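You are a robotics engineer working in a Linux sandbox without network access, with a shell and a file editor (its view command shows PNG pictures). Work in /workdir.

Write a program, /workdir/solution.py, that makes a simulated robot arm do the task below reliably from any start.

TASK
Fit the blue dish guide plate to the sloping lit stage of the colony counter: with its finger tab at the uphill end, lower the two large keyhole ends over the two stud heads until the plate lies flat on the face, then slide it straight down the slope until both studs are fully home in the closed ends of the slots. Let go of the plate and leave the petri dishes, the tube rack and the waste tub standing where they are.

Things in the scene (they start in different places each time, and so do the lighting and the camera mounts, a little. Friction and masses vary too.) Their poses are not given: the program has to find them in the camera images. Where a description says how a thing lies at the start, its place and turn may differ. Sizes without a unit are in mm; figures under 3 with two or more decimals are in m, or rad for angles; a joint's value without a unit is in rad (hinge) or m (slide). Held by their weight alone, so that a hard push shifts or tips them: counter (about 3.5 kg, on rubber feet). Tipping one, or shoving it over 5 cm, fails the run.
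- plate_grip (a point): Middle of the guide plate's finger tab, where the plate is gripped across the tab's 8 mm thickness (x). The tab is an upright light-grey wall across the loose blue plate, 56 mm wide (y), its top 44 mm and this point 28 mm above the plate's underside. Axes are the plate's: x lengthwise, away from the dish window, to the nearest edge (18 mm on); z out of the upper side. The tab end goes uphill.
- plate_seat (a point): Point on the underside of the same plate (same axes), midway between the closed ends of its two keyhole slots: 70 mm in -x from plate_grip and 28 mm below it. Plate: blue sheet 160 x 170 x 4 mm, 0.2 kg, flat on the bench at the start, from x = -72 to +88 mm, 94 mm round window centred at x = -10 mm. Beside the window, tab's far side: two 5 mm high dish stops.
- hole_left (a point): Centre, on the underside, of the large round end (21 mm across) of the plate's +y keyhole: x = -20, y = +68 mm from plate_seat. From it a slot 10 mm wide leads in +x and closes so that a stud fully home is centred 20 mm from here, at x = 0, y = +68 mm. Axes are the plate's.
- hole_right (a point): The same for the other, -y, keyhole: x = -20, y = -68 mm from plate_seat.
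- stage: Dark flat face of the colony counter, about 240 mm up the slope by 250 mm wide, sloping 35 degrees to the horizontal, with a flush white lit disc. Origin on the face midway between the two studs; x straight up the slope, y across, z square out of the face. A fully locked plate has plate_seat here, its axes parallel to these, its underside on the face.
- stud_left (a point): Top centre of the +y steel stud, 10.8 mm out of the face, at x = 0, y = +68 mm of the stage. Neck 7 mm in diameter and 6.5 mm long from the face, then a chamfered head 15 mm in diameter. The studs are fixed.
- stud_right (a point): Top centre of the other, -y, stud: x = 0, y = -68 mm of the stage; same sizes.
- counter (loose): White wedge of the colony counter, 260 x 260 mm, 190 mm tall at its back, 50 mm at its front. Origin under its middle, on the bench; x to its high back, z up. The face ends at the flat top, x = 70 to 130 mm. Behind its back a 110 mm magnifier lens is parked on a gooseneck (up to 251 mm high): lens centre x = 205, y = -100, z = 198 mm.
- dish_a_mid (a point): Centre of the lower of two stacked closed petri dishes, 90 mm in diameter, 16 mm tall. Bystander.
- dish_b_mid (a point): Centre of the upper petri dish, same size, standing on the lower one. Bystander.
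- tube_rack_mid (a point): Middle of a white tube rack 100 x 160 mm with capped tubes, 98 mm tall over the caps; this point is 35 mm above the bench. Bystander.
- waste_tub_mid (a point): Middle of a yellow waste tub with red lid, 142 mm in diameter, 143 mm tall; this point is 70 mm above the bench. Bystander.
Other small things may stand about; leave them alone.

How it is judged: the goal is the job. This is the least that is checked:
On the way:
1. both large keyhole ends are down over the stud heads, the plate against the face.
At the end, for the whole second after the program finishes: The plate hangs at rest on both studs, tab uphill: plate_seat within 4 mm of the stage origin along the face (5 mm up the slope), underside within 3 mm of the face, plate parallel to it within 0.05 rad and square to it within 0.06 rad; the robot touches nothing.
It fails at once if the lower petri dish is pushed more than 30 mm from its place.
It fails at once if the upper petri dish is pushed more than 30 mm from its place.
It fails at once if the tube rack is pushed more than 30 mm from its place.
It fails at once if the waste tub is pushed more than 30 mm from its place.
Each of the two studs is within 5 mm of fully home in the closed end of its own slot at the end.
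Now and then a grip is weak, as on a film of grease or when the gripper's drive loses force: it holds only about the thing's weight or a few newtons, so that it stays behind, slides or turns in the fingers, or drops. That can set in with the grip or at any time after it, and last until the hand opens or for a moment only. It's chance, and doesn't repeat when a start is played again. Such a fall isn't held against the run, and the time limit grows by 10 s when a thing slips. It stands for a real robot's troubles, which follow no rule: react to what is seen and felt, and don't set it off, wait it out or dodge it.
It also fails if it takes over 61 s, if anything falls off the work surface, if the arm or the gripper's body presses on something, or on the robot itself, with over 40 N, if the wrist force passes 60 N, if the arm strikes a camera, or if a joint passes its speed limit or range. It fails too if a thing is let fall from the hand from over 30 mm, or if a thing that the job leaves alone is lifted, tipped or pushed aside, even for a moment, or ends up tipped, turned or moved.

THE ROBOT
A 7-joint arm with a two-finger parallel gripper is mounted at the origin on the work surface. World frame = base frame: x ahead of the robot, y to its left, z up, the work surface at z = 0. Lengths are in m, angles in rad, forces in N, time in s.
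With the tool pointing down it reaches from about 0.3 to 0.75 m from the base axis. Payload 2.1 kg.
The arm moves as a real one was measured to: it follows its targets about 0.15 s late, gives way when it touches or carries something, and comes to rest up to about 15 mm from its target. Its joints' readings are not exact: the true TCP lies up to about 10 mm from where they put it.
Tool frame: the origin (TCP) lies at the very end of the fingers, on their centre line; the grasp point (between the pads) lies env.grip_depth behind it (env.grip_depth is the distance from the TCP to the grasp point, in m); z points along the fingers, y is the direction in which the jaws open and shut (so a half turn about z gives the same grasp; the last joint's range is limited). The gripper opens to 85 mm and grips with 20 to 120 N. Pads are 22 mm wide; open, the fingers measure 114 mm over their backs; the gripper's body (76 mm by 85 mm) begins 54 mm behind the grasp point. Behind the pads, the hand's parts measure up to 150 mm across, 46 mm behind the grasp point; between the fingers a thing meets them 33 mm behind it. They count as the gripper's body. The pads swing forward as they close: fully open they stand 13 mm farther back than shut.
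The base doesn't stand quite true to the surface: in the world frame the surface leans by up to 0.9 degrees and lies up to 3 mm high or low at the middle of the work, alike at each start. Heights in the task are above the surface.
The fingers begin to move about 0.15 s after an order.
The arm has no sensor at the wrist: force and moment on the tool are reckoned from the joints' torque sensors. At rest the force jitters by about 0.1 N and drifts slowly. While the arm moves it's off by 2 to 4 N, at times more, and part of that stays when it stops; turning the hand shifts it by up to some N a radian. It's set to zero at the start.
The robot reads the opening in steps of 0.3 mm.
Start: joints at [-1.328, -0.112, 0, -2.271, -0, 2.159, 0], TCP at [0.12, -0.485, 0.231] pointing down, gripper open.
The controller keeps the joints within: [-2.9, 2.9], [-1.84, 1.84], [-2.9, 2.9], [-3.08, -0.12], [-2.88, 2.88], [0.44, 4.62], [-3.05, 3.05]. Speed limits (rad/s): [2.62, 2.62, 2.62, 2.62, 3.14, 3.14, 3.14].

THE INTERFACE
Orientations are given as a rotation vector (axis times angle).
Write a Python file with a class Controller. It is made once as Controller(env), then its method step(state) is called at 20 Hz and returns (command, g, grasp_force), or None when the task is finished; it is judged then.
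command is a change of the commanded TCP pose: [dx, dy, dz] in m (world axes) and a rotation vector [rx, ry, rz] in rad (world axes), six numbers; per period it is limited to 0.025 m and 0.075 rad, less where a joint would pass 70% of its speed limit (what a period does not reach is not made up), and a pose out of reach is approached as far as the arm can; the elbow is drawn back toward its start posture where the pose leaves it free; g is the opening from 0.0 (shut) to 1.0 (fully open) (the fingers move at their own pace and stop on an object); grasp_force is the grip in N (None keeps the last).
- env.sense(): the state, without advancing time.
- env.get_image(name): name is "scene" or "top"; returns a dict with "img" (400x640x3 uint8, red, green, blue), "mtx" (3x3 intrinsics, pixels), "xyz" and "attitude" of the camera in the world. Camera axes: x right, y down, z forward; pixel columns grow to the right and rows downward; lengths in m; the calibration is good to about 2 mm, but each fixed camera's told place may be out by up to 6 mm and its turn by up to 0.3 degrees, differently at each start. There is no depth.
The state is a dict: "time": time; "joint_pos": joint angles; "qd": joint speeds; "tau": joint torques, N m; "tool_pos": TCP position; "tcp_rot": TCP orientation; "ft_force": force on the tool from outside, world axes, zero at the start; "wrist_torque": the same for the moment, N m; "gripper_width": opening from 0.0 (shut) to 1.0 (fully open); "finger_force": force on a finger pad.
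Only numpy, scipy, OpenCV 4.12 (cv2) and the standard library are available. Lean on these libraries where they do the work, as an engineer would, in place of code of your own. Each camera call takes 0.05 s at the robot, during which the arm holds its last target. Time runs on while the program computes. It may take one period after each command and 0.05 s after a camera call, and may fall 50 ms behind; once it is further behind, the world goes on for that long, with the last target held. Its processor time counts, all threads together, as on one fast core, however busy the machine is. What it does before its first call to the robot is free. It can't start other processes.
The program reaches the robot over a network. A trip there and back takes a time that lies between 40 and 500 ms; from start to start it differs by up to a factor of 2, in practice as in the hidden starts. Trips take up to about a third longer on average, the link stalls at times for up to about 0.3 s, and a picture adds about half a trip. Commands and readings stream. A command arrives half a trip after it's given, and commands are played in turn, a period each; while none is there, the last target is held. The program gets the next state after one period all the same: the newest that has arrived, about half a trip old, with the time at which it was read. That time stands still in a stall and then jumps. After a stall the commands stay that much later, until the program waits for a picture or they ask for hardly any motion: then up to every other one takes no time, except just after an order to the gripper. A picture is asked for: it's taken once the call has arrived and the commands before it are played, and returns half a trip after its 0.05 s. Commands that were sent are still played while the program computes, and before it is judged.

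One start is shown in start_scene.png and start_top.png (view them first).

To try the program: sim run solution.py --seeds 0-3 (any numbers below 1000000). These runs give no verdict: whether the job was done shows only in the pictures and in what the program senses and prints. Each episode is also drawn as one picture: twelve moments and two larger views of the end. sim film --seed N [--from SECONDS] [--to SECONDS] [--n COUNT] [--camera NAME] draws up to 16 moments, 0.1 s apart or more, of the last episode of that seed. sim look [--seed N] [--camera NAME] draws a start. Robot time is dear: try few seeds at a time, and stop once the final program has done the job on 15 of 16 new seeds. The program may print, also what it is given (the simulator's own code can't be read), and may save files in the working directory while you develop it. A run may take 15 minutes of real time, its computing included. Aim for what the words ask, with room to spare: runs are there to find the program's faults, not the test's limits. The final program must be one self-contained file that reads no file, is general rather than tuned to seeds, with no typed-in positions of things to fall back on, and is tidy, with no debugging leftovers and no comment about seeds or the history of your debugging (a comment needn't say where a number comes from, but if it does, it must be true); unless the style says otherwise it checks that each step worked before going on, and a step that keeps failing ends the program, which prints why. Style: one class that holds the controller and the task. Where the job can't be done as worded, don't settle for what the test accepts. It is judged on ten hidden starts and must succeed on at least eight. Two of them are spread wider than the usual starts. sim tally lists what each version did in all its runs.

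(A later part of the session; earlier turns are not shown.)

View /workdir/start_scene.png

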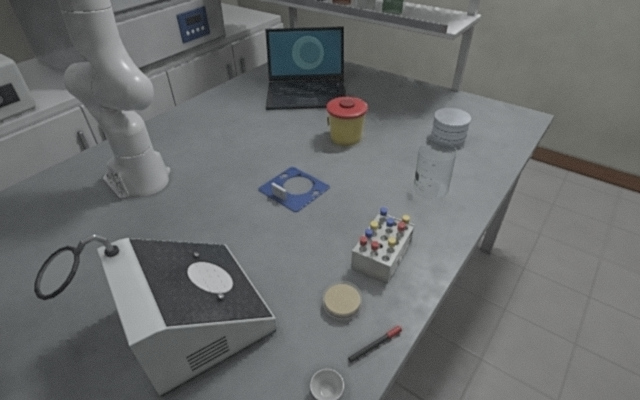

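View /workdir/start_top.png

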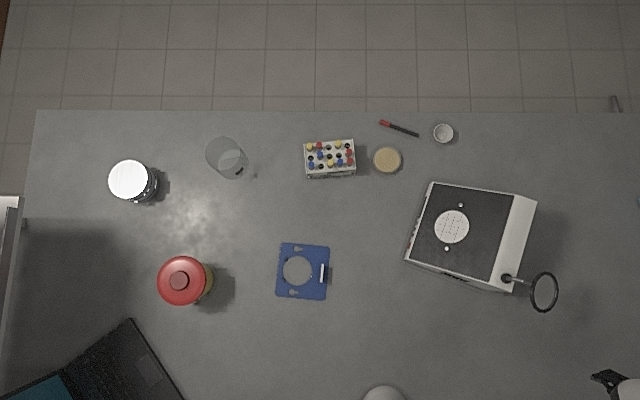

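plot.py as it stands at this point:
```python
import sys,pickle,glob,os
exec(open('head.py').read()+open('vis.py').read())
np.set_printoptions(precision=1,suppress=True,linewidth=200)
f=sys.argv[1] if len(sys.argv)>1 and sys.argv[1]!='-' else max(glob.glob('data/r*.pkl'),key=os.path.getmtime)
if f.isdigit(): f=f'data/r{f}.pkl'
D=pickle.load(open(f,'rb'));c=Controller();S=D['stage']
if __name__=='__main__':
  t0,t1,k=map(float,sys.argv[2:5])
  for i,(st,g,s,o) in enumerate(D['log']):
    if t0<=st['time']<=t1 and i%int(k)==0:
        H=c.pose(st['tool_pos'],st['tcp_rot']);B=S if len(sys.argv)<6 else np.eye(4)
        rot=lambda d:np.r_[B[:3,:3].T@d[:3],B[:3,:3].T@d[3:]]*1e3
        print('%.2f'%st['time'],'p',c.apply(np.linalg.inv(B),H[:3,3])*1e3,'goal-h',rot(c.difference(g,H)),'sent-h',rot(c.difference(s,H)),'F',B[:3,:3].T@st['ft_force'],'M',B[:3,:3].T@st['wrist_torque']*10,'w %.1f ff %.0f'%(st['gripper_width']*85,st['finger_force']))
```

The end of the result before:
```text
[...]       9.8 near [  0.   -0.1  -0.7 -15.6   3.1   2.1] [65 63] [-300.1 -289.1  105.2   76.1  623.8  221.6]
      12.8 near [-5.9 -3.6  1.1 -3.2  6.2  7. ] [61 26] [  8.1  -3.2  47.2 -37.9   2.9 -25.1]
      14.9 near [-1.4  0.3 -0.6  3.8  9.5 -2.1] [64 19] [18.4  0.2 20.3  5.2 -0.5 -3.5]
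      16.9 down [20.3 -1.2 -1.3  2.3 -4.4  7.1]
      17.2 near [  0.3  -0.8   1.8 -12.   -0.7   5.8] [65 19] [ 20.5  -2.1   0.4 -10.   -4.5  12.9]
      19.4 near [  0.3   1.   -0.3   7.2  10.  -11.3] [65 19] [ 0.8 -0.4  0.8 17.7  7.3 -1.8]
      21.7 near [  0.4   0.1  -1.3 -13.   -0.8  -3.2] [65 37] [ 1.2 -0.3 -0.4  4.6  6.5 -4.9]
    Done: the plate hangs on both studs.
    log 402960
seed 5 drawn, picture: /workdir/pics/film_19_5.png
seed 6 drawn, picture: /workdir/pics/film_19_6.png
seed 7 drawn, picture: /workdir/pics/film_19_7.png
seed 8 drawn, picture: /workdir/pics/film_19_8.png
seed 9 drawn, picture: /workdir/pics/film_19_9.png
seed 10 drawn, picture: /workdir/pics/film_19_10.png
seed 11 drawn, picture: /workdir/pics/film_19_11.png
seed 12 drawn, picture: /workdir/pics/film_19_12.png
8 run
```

```bash
cd /workdir; cat > an.py <<'E'
exec(open('plot.py').read().split('f=sys')[0])
c=Controller()
for f in sorted(glob.glob('data/r*.pkl'),key=os.path.getmtime)[-int(sys.argv[1]):]:
    D=pickle.load(open(f,'rb'));S=D['stage'];L=D['log']
    qd=np.array([l[0]['qd'] for l in L])/[2.62,2.62,2.62,2.62,3.14,3.14,3.14];i,j=np.unravel_index(abs(qd).argmax(),qd.shape)
    q=np.array([l[0]['joint_pos'] for l in L])
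    H=[c.pose(l[0]['tool_pos'],l[0]['tcp_rot']) for l in L];z=np.array([c.relative(h,S)[2] for h in H]);near=np.array([np.linalg.norm(c.relative(h,S)[:2]-[.08,0])<.03 for h in H])
    z0=z[near].min();out=[]
    for lv in(.016,.011,.008,.004):
        k=np.argmax(near&(z<z0+lv));d=c.difference(H[k],L[k][1]);seat=H[k][:3,3]-.09*S[:3,0]-.018*S[:3,2]
        e=S[:3,:3].T@(d[:3]+np.cross(d[3:],seat-H[k][:3,3]));out.append(np.r_[e[:2],S[:3,2]@d[3:]*.068]*1e3)
    print(f[6:12],'j',j+1,'t%.1f %.2f'%(L[i][0]['time'],qd[i,j]),*out,'yaw %.0f'%np.degrees(np.arctan2(S[1,0],S[0,0])),S[:2,3]*1e3,q[-30])
E
python3 an.py 12; python3 plot.py 393713 12 20 3
```

```text
384406 j 4 t11.1 0.64 [ 0.9 -1.7 -0.2] [ 0.9 -1.6 -0. ] [ 0.9 -1.6  0. ] [ 0.8 -1.5  0.1] yaw -130 [ 598.2 -177. ] [ 0.   0.5 -0.2 -1.6 -0.5  1.8  0.7]
407803 j 6 t3.7 0.35 [ 1.3 -3.3  1.3] [ 1.5 -4.   1.3] [ 1.5 -3.7  0.9] [ 0.9 -2.6  0.5] yaw -114 [ 524.8 -204.8] [-0.1  0.2 -0.2 -2.1 -0.7  2.1  0.6]
383357 j 6 t3.8 0.33 [ 1.  -2.6  0.7] [ 0.8 -2.8  0.9] [ 0.5 -1.9  1. ] [ 0.5 -1.9  1.1] yaw -102 [ 549.6 -114.5] [ 0.1  0.2 -0.2 -2.1 -0.7  2.1  0.6]
394775 j 4 t11.5 0.40 [ 0.  -1.6  1. ] [ 0.2 -1.2  0.6] [ 0.4 -1.1  0.4] [ 0.6 -1.1  0.2] yaw -129 [ 549.3 -200.2] [-0.   0.3 -0.2 -1.9 -0.5  1.9  0.7]
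393330 j 4 t12.0 0.48 [ 0.1 -1.4  0.6] [ 0.8 -1.4  0.8] [ 0.8 -1.5  0.8] [ 0.8 -1.8  0.9] yaw -123 [ 587.8 -139.6] [ 0.1  0.4 -0.2 -1.8 -0.5  1.9  0.7]
415319 j 6 t3.6 0.31 [ 1.3 -2.6  0.5] [ 1.8 -2.   0.7] [ 2.  -1.5  0.7] [ 1.6 -1.5  0.8] yaw -107 [ 541.  -114.4] [ 0.1  0.2 -0.2 -2.1 -0.7  2.   0.6]
420491 j 4 t11.8 0.40 [ 0.6 -1.1 -0.2] [ 1.  -1.7 -0.1] [ 1.1 -2.   0.1] [ 1.3 -2.5  0.2] yaw -120 [ 564.6 -194.3] [ 0.   0.3 -0.2 -1.9 -0.6  2.   0.6]
380189 j 4 t12.2 0.39 [ 1.6 -1.9 -0.1] [ 1.7 -2.3  0.1] [ 1.6 -2.3  0.2] [ 1.2 -1.8  0.2] yaw -125 [ 571.5 -129.4] [ 0.1  0.4 -0.2 -1.8 -0.5  1.9  0.7]
393713 j 6 t3.6 0.32 [-0.1 -2.5  1.8] [ 0.5 -3.   1.6] [ 0.8 -2.7  1. ] [ 0.8 -2.8  0.5] yaw -107 [ 584.1 -194.9] [ 0.   0.4 -0.2 -1.9 -0.7  2.1  0.5]
402960 j 4 t11.4 0.41 [ 1.8 -1.8  0. ] [ 1.8 -2.1  0.2] [ 1.7 -2.2  0.3] [ 1.6 -2.2  0.4] yaw -127 [ 546.  -121.4] [ 0.1  0.3 -0.2 -1.9 -0.5  1.9  0.8]
420141 j 4 t12.2 0.58 [-0.2  0.5 -0.5] [-0.   0.3 -0.3] [-0.   0.2 -0.2] [ 0.1 -0.1 -0.1] yaw -128 [ 603.5 -210.9] [-0.   0.5 -0.2 -1.7 -0.5  1.9  0.6]
390295 j 4 t11.4 0.47 [ 0.6 -0.3 -0.1] [ 0.4 -0.5  0.1] [ 0.4 -0.6  0.2] [ 0.5 -0.8  0.3] yaw -131 [ 532.5 -180.6] [-0.   0.3 -0.2 -1.9 -0.5  1.9  0.8]
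12.02 p [86.   1.8 62.4] goal-h [ 6.2 -1.9  1.8 11.5 -8.4 20.1] sent-h [ 3.5  0.5  3.7 25.1  6.3 20.8] F [-2.6 -0.6 -5.6] M [ 2.6  8.4 -0.2] w 6.6 ff 81
12.46 p [86.1  2.1 63.4] goal-h [ 8.1 -2.2 -5.   4.9  4.8 21.5] sent-h [ 5.4  0.2 -3.1 18.5 19.5 22.4] F [-2.8 -0.6 -4. ] M [ 1.3  9.2 -0.4] w 6.6 ff 81
12.61 p [87.4  1.7 61.6] goal-h [ 6.8 -1.8 -5.7  7.   4.3 22.1] sent-h [ 5.1  0.4 -3.8 21.5 19.5 26.1] F [-4.2 -0.8 -3.2] M [ 1.1  9.8 -0.8] w 6.6 ff 81
12.76 p [91.2  1.6 55.9] goal-h [ 3.  -1.7 -2.7  9.5 -0.  21.3] sent-h [ 2.2  0.1 -0.7 25.8 15.5 29.7] F [-2.2 -1.2 -4. ] M [1.5 9.2 0.2] w 6.6 ff 81
12.91 p [92.   1.5 52.5] goal-h [ 2.2 -1.6 -1.9  9.8 -4.1 18.4] sent-h [ 1.8 -0.2  0.  28.2 10.8 30.9] F [-1.2 -1.  -4. ] M [1.5 9.6 0.7] w 6.6 ff 81
13.07 p [91.   1.1 50.4] goal-h [ 3.2 -1.2 -2.4  9.4 -7.  14.3] sent-h [ 3.4 -0.1 -0.4 29.8  6.7 30. ] F [-2.9 -1.  -3.5] M [ 1.4  9.4 -0.3] w 6.6 ff 81
13.22 p [91.2  0.8 47.6] goal-h [ 3.  -0.9 -2.2  8.1 -6.8 10.6] sent-h [ 3.9  0.  -0.3 30.4  5.4 28.8] F [-1.4 -0.9 -5.6] M [2.6 8.6 0.7] w 6.6 ff 81
13.36 p [92.   0.6 44.9] goal-h [ 2.2 -0.7 -2.1  6.5 -5.7  7.8] sent-h [ 3.6  0.1 -0.1 30.2  5.2 27.8] F [-2.3 -2.8 -5.1] M [3.1 8.6 1.2] w 6.6 ff 81
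13.51 p [92.7  0.4 42.3] goal-h [ 1.5 -0.5 -2.1  4.7 -4.6  4.9] sent-h [ 3.3  0.2 -0.2 29.4  5.4 26.2] F [-3.  -1.2 -4.4] M [ 1.9  8.8 -0.3] w 6.6 ff 81
13.67 p [93.1  0.2 39.7] goal-h [ 1.1 -0.3 -1.2  3.  -3.6  2. ] sent-h [ 3.1  0.3  0.7 28.4  5.6 24. ] F [-4.2 -1.5 -4.4] M [ 2.   8.5 -0.9] w 6.6 ff 81
13.81 p [93.5 -0.1 37.3] goal-h [ 0.7  0.   1.2  1.8 -3.  -0.3] sent-h [ 2.8  0.6  3.1 27.3  6.1 21.7] F [-3.  -0.5 -5.1] M [ 2.1  8.4 -0.7] w 6.6 ff 81
13.97 p [93.7 -0.2 35.8] goal-h [ 0.5  0.1  2.6  1.1 -2.8 -2. ] sent-h [ 2.6  0.7  4.6 26.5  6.4 20. ] F [-3.2 -0.5 -5.2] M [ 2.1  8.4 -0.8] w 6.6 ff 81
14.41 p [93.4  0.1 36.3] goal-h [  2.   -0.7   1.2  10.4 -10.5 -16.4] sent-h [ 4.  -0.1  3.2 35.9 -1.1  5.4] F [-3.9  0.2 -5.3] M [ 2.   8.  -1.7] w 6.6 ff 81
14.56 p [93.9  0.4 36.2] goal-h [  1.4  -0.9  -1.4   7.8  -7.9 -18.9] sent-h [ 3.8 -0.5  0.6 35.2 -0.4 -0.7] F [-4.1  0.4 -3.9] M [ 1.2  8.7 -1.7] w 6.6 ff 81
14.71 p [94.8 -0.2 34.9] goal-h [  0.6  -0.4  -2.8   3.2  -5.  -23.9] sent-h [  3.1  -0.1  -0.8  31.5   1.4 -10.3] F [-2.6  0.  -3. ] M [ 0.3  9.9 -0.6] w 6.6 ff 81
14.85 p [95.5 -0.8 32.1] goal-h [ -0.2   0.2  -2.7   1.5  -4.1 -26.5] sent-h [  2.4   0.5  -0.7  30.2   1.4 -18.3] F [-2.9 -2.2 -3.4] M [1.4 9.6 0.6] w 6.6 ff 81
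15.01 p [95.9 -1.3 29.2] goal-h [ -0.5   0.7  -2.5   0.2  -3.8 -26.1] sent-h [  2.    1.1  -0.5  29.1   0.8 -23.5] F [-3.1 -1.4 -2.5] M [ 0.3 10.2 -0.1] w 6.6 ff 81
15.16 p [95.9 -1.4 27.3] goal-h [ -0.6   0.8  -3.3  -1.9  -3.8 -21.3] sent-h [  1.8   1.4  -1.3  26.8  -0.  -23.6] F [-3.7  0.4 -2.2] M [ 0.4  9.7 -1.9] w 6.6 ff 81
15.30 p [96.2 -1.7 25.4] goal-h [ -0.8   1.2  -4.   -2.7  -3.4 -16.2] sent-h [  1.4   2.   -2.1  25.3  -0.5 -22.2] F [-4.2 -1.2 -3.7] M [ 1.6  8.8 -1.1] w 6.6 ff 81
15.45 p [96.2 -2.3 23.1] goal-h [ -0.8   1.7  -4.4  -3.4  -3.9 -11.4] sent-h [  1.2   2.9  -2.5  24.   -1.8 -20.2] F [-4.1 -1.2 -2.9] M [ 1.3  9.6 -0.7] w 6.6 ff 81
15.60 p [96.3 -2.7 21.1] goal-h [-0.9  2.2 -5.2 -4.  -4.4 -7.6] sent-h [  1.    3.7  -3.2  22.6  -3.3 -18.2] F [-3.6  0.  -3.6] M [ 1.5  9.3 -1.2] w 6.6 ff 81
15.75 p [96.3 -3.4 19.2] goal-h [-1.   2.8 -6.  -3.6 -5.3 -5. ] sent-h [  0.7   4.9  -4.   22.2  -5.1 -16.8] F [-3.3  0.1 -1.2] M [-1.2 10.9 -1.2] w 6.6 ff 81
15.91 p [96.4 -3.4 18.5] goal-h [-1.   2.8 -7.1 -3.7 -6.6 -4. ] sent-h [  0.4   5.5  -5.1  21.4  -7.8 -16.7] F [-3.6  0.1 -0.1] M [-2.3 10.7 -1.5] w 6.6 ff 81
16.06 p [96.5 -3.3 17.9] goal-h [-1.1  2.7 -6.5 -3.5 -7.2 -3.6] sent-h [  0.3   5.4  -4.5  21.5  -8.4 -16.3] F [-1.9 -0.5  2.8] M [-4.6  9.8  0.2] w 6.6 ff 81
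16.20 p [96.4 -3.2 17.9] goal-h [-1.   2.6 -6.5 -3.7 -7.2 -3.7] sent-h [  0.4   5.3  -4.5  21.3  -8.4 -16.4] F [-2.  -1.   2.8] M [-4.9  9.9  0.5] w 6.6 ff 81
16.36 p [96.3 -3.2 17.9] goal-h [-0.9  2.6 -6.5 -3.9 -7.2 -3.9] sent-h [  0.5   5.3  -4.5  21.1  -8.4 -16.7] F [-1.7 -1.3  3. ] M [-4.9  9.7  0.9] w 6.6 ff 81
16.80 p [96.1 -3.1 17.9] goal-h [-1.3  3.2 -7.9 -5.2 -8.8  0.1] sent-h [  0.1   5.9  -5.9  19.8 -10.  -12.7] F [-1.4 -1.4  2.9] M [-5.   9.2  1.2] w 6.6 ff 81
16.94 p [96.1 -3.1 17.8] goal-h [-5.   3.2 -7.9 -5.1 -8.8  0. ] sent-h [ -3.6   6.2  -5.9  19.4 -10.8 -12.7] F [-1.9 -0.9  3.4] M [-5.1 10.6  0.7] w 6.6 ff 81
17.09 p [95.2 -3.1 17.9] goal-h [-7.8  3.2 -7.9 -5.6 -8.6 -1.8] sent-h [ -6.3   6.4  -6.   18.5 -11.4 -14.7] F [-0.4 -1.1  2.3] M [-3.1  8.5  1.6] w 6.6 ff 81
17.24 p [91.5 -3.2 17.8] goal-h [-7.7  3.3 -7.9 -5.7 -8.7 -3.9] sent-h [ -6.3   6.8  -5.9  17.8 -12.3 -17. ] F [-1.7 -1.   2.2] M [-3.2  7.4  1. ] w 6.6 ff 82
17.39 p [89.8 -3.  17.9] goal-h [-9.5  3.1 -8.  -7.2 -6.9  0. ] sent-h [ -8.2   6.9  -6.   15.8 -11.1 -13.2] F [ 1.3 -0.4  3.7] M [-4.   4.1 -0.4] w 6.6 ff 82
17.55 p [88.5 -2.6 18.1] goal-h [-11.9   2.7  -8.1  -8.7  -5.3   3.1] sent-h [-10.5   6.8  -6.1  13.5 -10.1  -9.9] F [3.3 0.6 5.2] M [-1.6  3.3  0. ] w 6.6 ff 82
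17.70 p [83.4 -1.6 18.3] goal-h [-10.4   1.7  -8.4 -12.3  -7.4   1. ] sent-h [ -9.1   5.9  -6.4   8.9 -12.7 -11.9] F [0.3 0.8 6. ] M [-1.6  8.2  0.5] w 6.6 ff 82
17.84 p [77.3 -1.2 18.2] goal-h [ -8.    1.3  -8.3 -12.8  -8.3  -2.2] sent-h [ -6.6   5.6  -6.3   7.2 -14.3 -15.1] F [ 0.1 -1.5  4.6] M [-2.   7.1  2.4] w 6.6 ff 82
17.99 p [76.5 -1.  18.1] goal-h [-10.7   1.1  -8.2 -13.   -8.   -1.1] sent-h [ -9.4   5.6  -6.2   5.9 -14.8 -14.2] F [ 2.6 -3.7  6.5] M [-10.5   0.4   1.3] w 6.6 ff 82
18.14 p [76.  -1.1 18.2] goal-h [-12.7   1.2  -8.2 -13.1  -8.    0.6] sent-h [-11.4   5.7  -6.2   4.6 -15.5 -12.4] F [ 5.3 -4.3  6.6] M [-11.7  -6.2   0.5] w 6.6 ff 82
18.29 p [75.7 -1.  18.2] goal-h [-12.3   1.1  -8.3 -13.7  -6.9   2.7] sent-h [-11.    5.6  -6.3   4.1 -14.5 -10.4] F [ 8.2 -5.1  7.8] M [-15.2 -13.3   0.7] w 6.6 ff 82
18.44 p [75.7 -1.  18.2] goal-h [-12.3   1.1  -8.3 -13.8  -6.    2.8] sent-h [-11.    5.6  -6.3   3.9 -13.5 -10.3] F [ 8.1 -5.   7.6] M [-14.9 -13.1   0.6] w 6.6 ff 82
18.59 p [75.7 -1.  18.2] goal-h [-12.3   1.1  -8.3 -13.8  -6.    2.8] sent-h [-11.    5.6  -6.3   3.9 -13.5 -10.3] F [ 8.1 -5.   7.6] M [-14.7 -13.1   0.4] w 6.6 ff 82
19.04 p [75.6 -1.  18.2] goal-h [-8.   0.7 -5.4 -9.  -3.9  1.8] sent-h [ -6.7   5.2  -3.4   8.8 -11.4 -11.2] F [ 8.2 -5.   7.4] M [-14.9 -13.3   0.6] w 6.6 ff 82
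19.20 p [75.7 -1.  18.2] goal-h [-3.7  0.3 -2.5 -4.2 -1.7  0.9] sent-h [ -2.4   4.8  -0.5  13.6  -9.3 -12.1] F [ 7.4 -5.3  7.1] M [-15.6 -12.    0.4] w 6.6 ff 82
19.34 p [75.9 -0.9 18.3] goal-h [-3.9  0.2 -2.6 -4.2 -1.7  1.1] sent-h [ -2.6   4.8  -0.6  13.5  -9.2 -11.9] F [ 4.4 -5.5  4.9] M [-17.4  -5.1   0. ] w 6.6 ff 82
19.49 p [75.9 -0.9 18.3] goal-h [-4.   0.2 -2.5 -4.4 -1.6  1.1] sent-h [ -2.7   4.7  -0.6  13.4  -9.1 -11.9] F [-0.3 -0.7 -1.7] M [1.8 6.9 0.9] w 10.1 ff 0
19.64 p [74.3 -1.1 17.6] goal-h [-2.3  0.5 -1.9 -3.5 -0.8 -1.3] sent-h [ -1.    5.    0.1  14.3  -8.3 -14.3] F [-1.3 -1.5 -0.4] M [0.3 7.3 0.4] w 32.3 ff 0
19.79 p [73.9 -1.3 17.3] goal-h [-1.9  0.4  5.3 -2.6 -0.5 -1.8] sent-h [ -0.6   4.9   7.3  15.1  -8.  -14.7] F [-1.5 -1.4 -1. ] M [0.7 6.8 0.3] w 46.8 ff 0
19.94 p [73.7 -1.2 17.4] goal-h [-1.6 -0.2 22.3 -2.4 -0.4 -1.7] sent-h [ -0.3   4.4  24.3  15.4  -7.9 -14.7] F [-1.6 -1.8 -2. ] M [1.  6.2 0.3] w 46.8 ff 0
```

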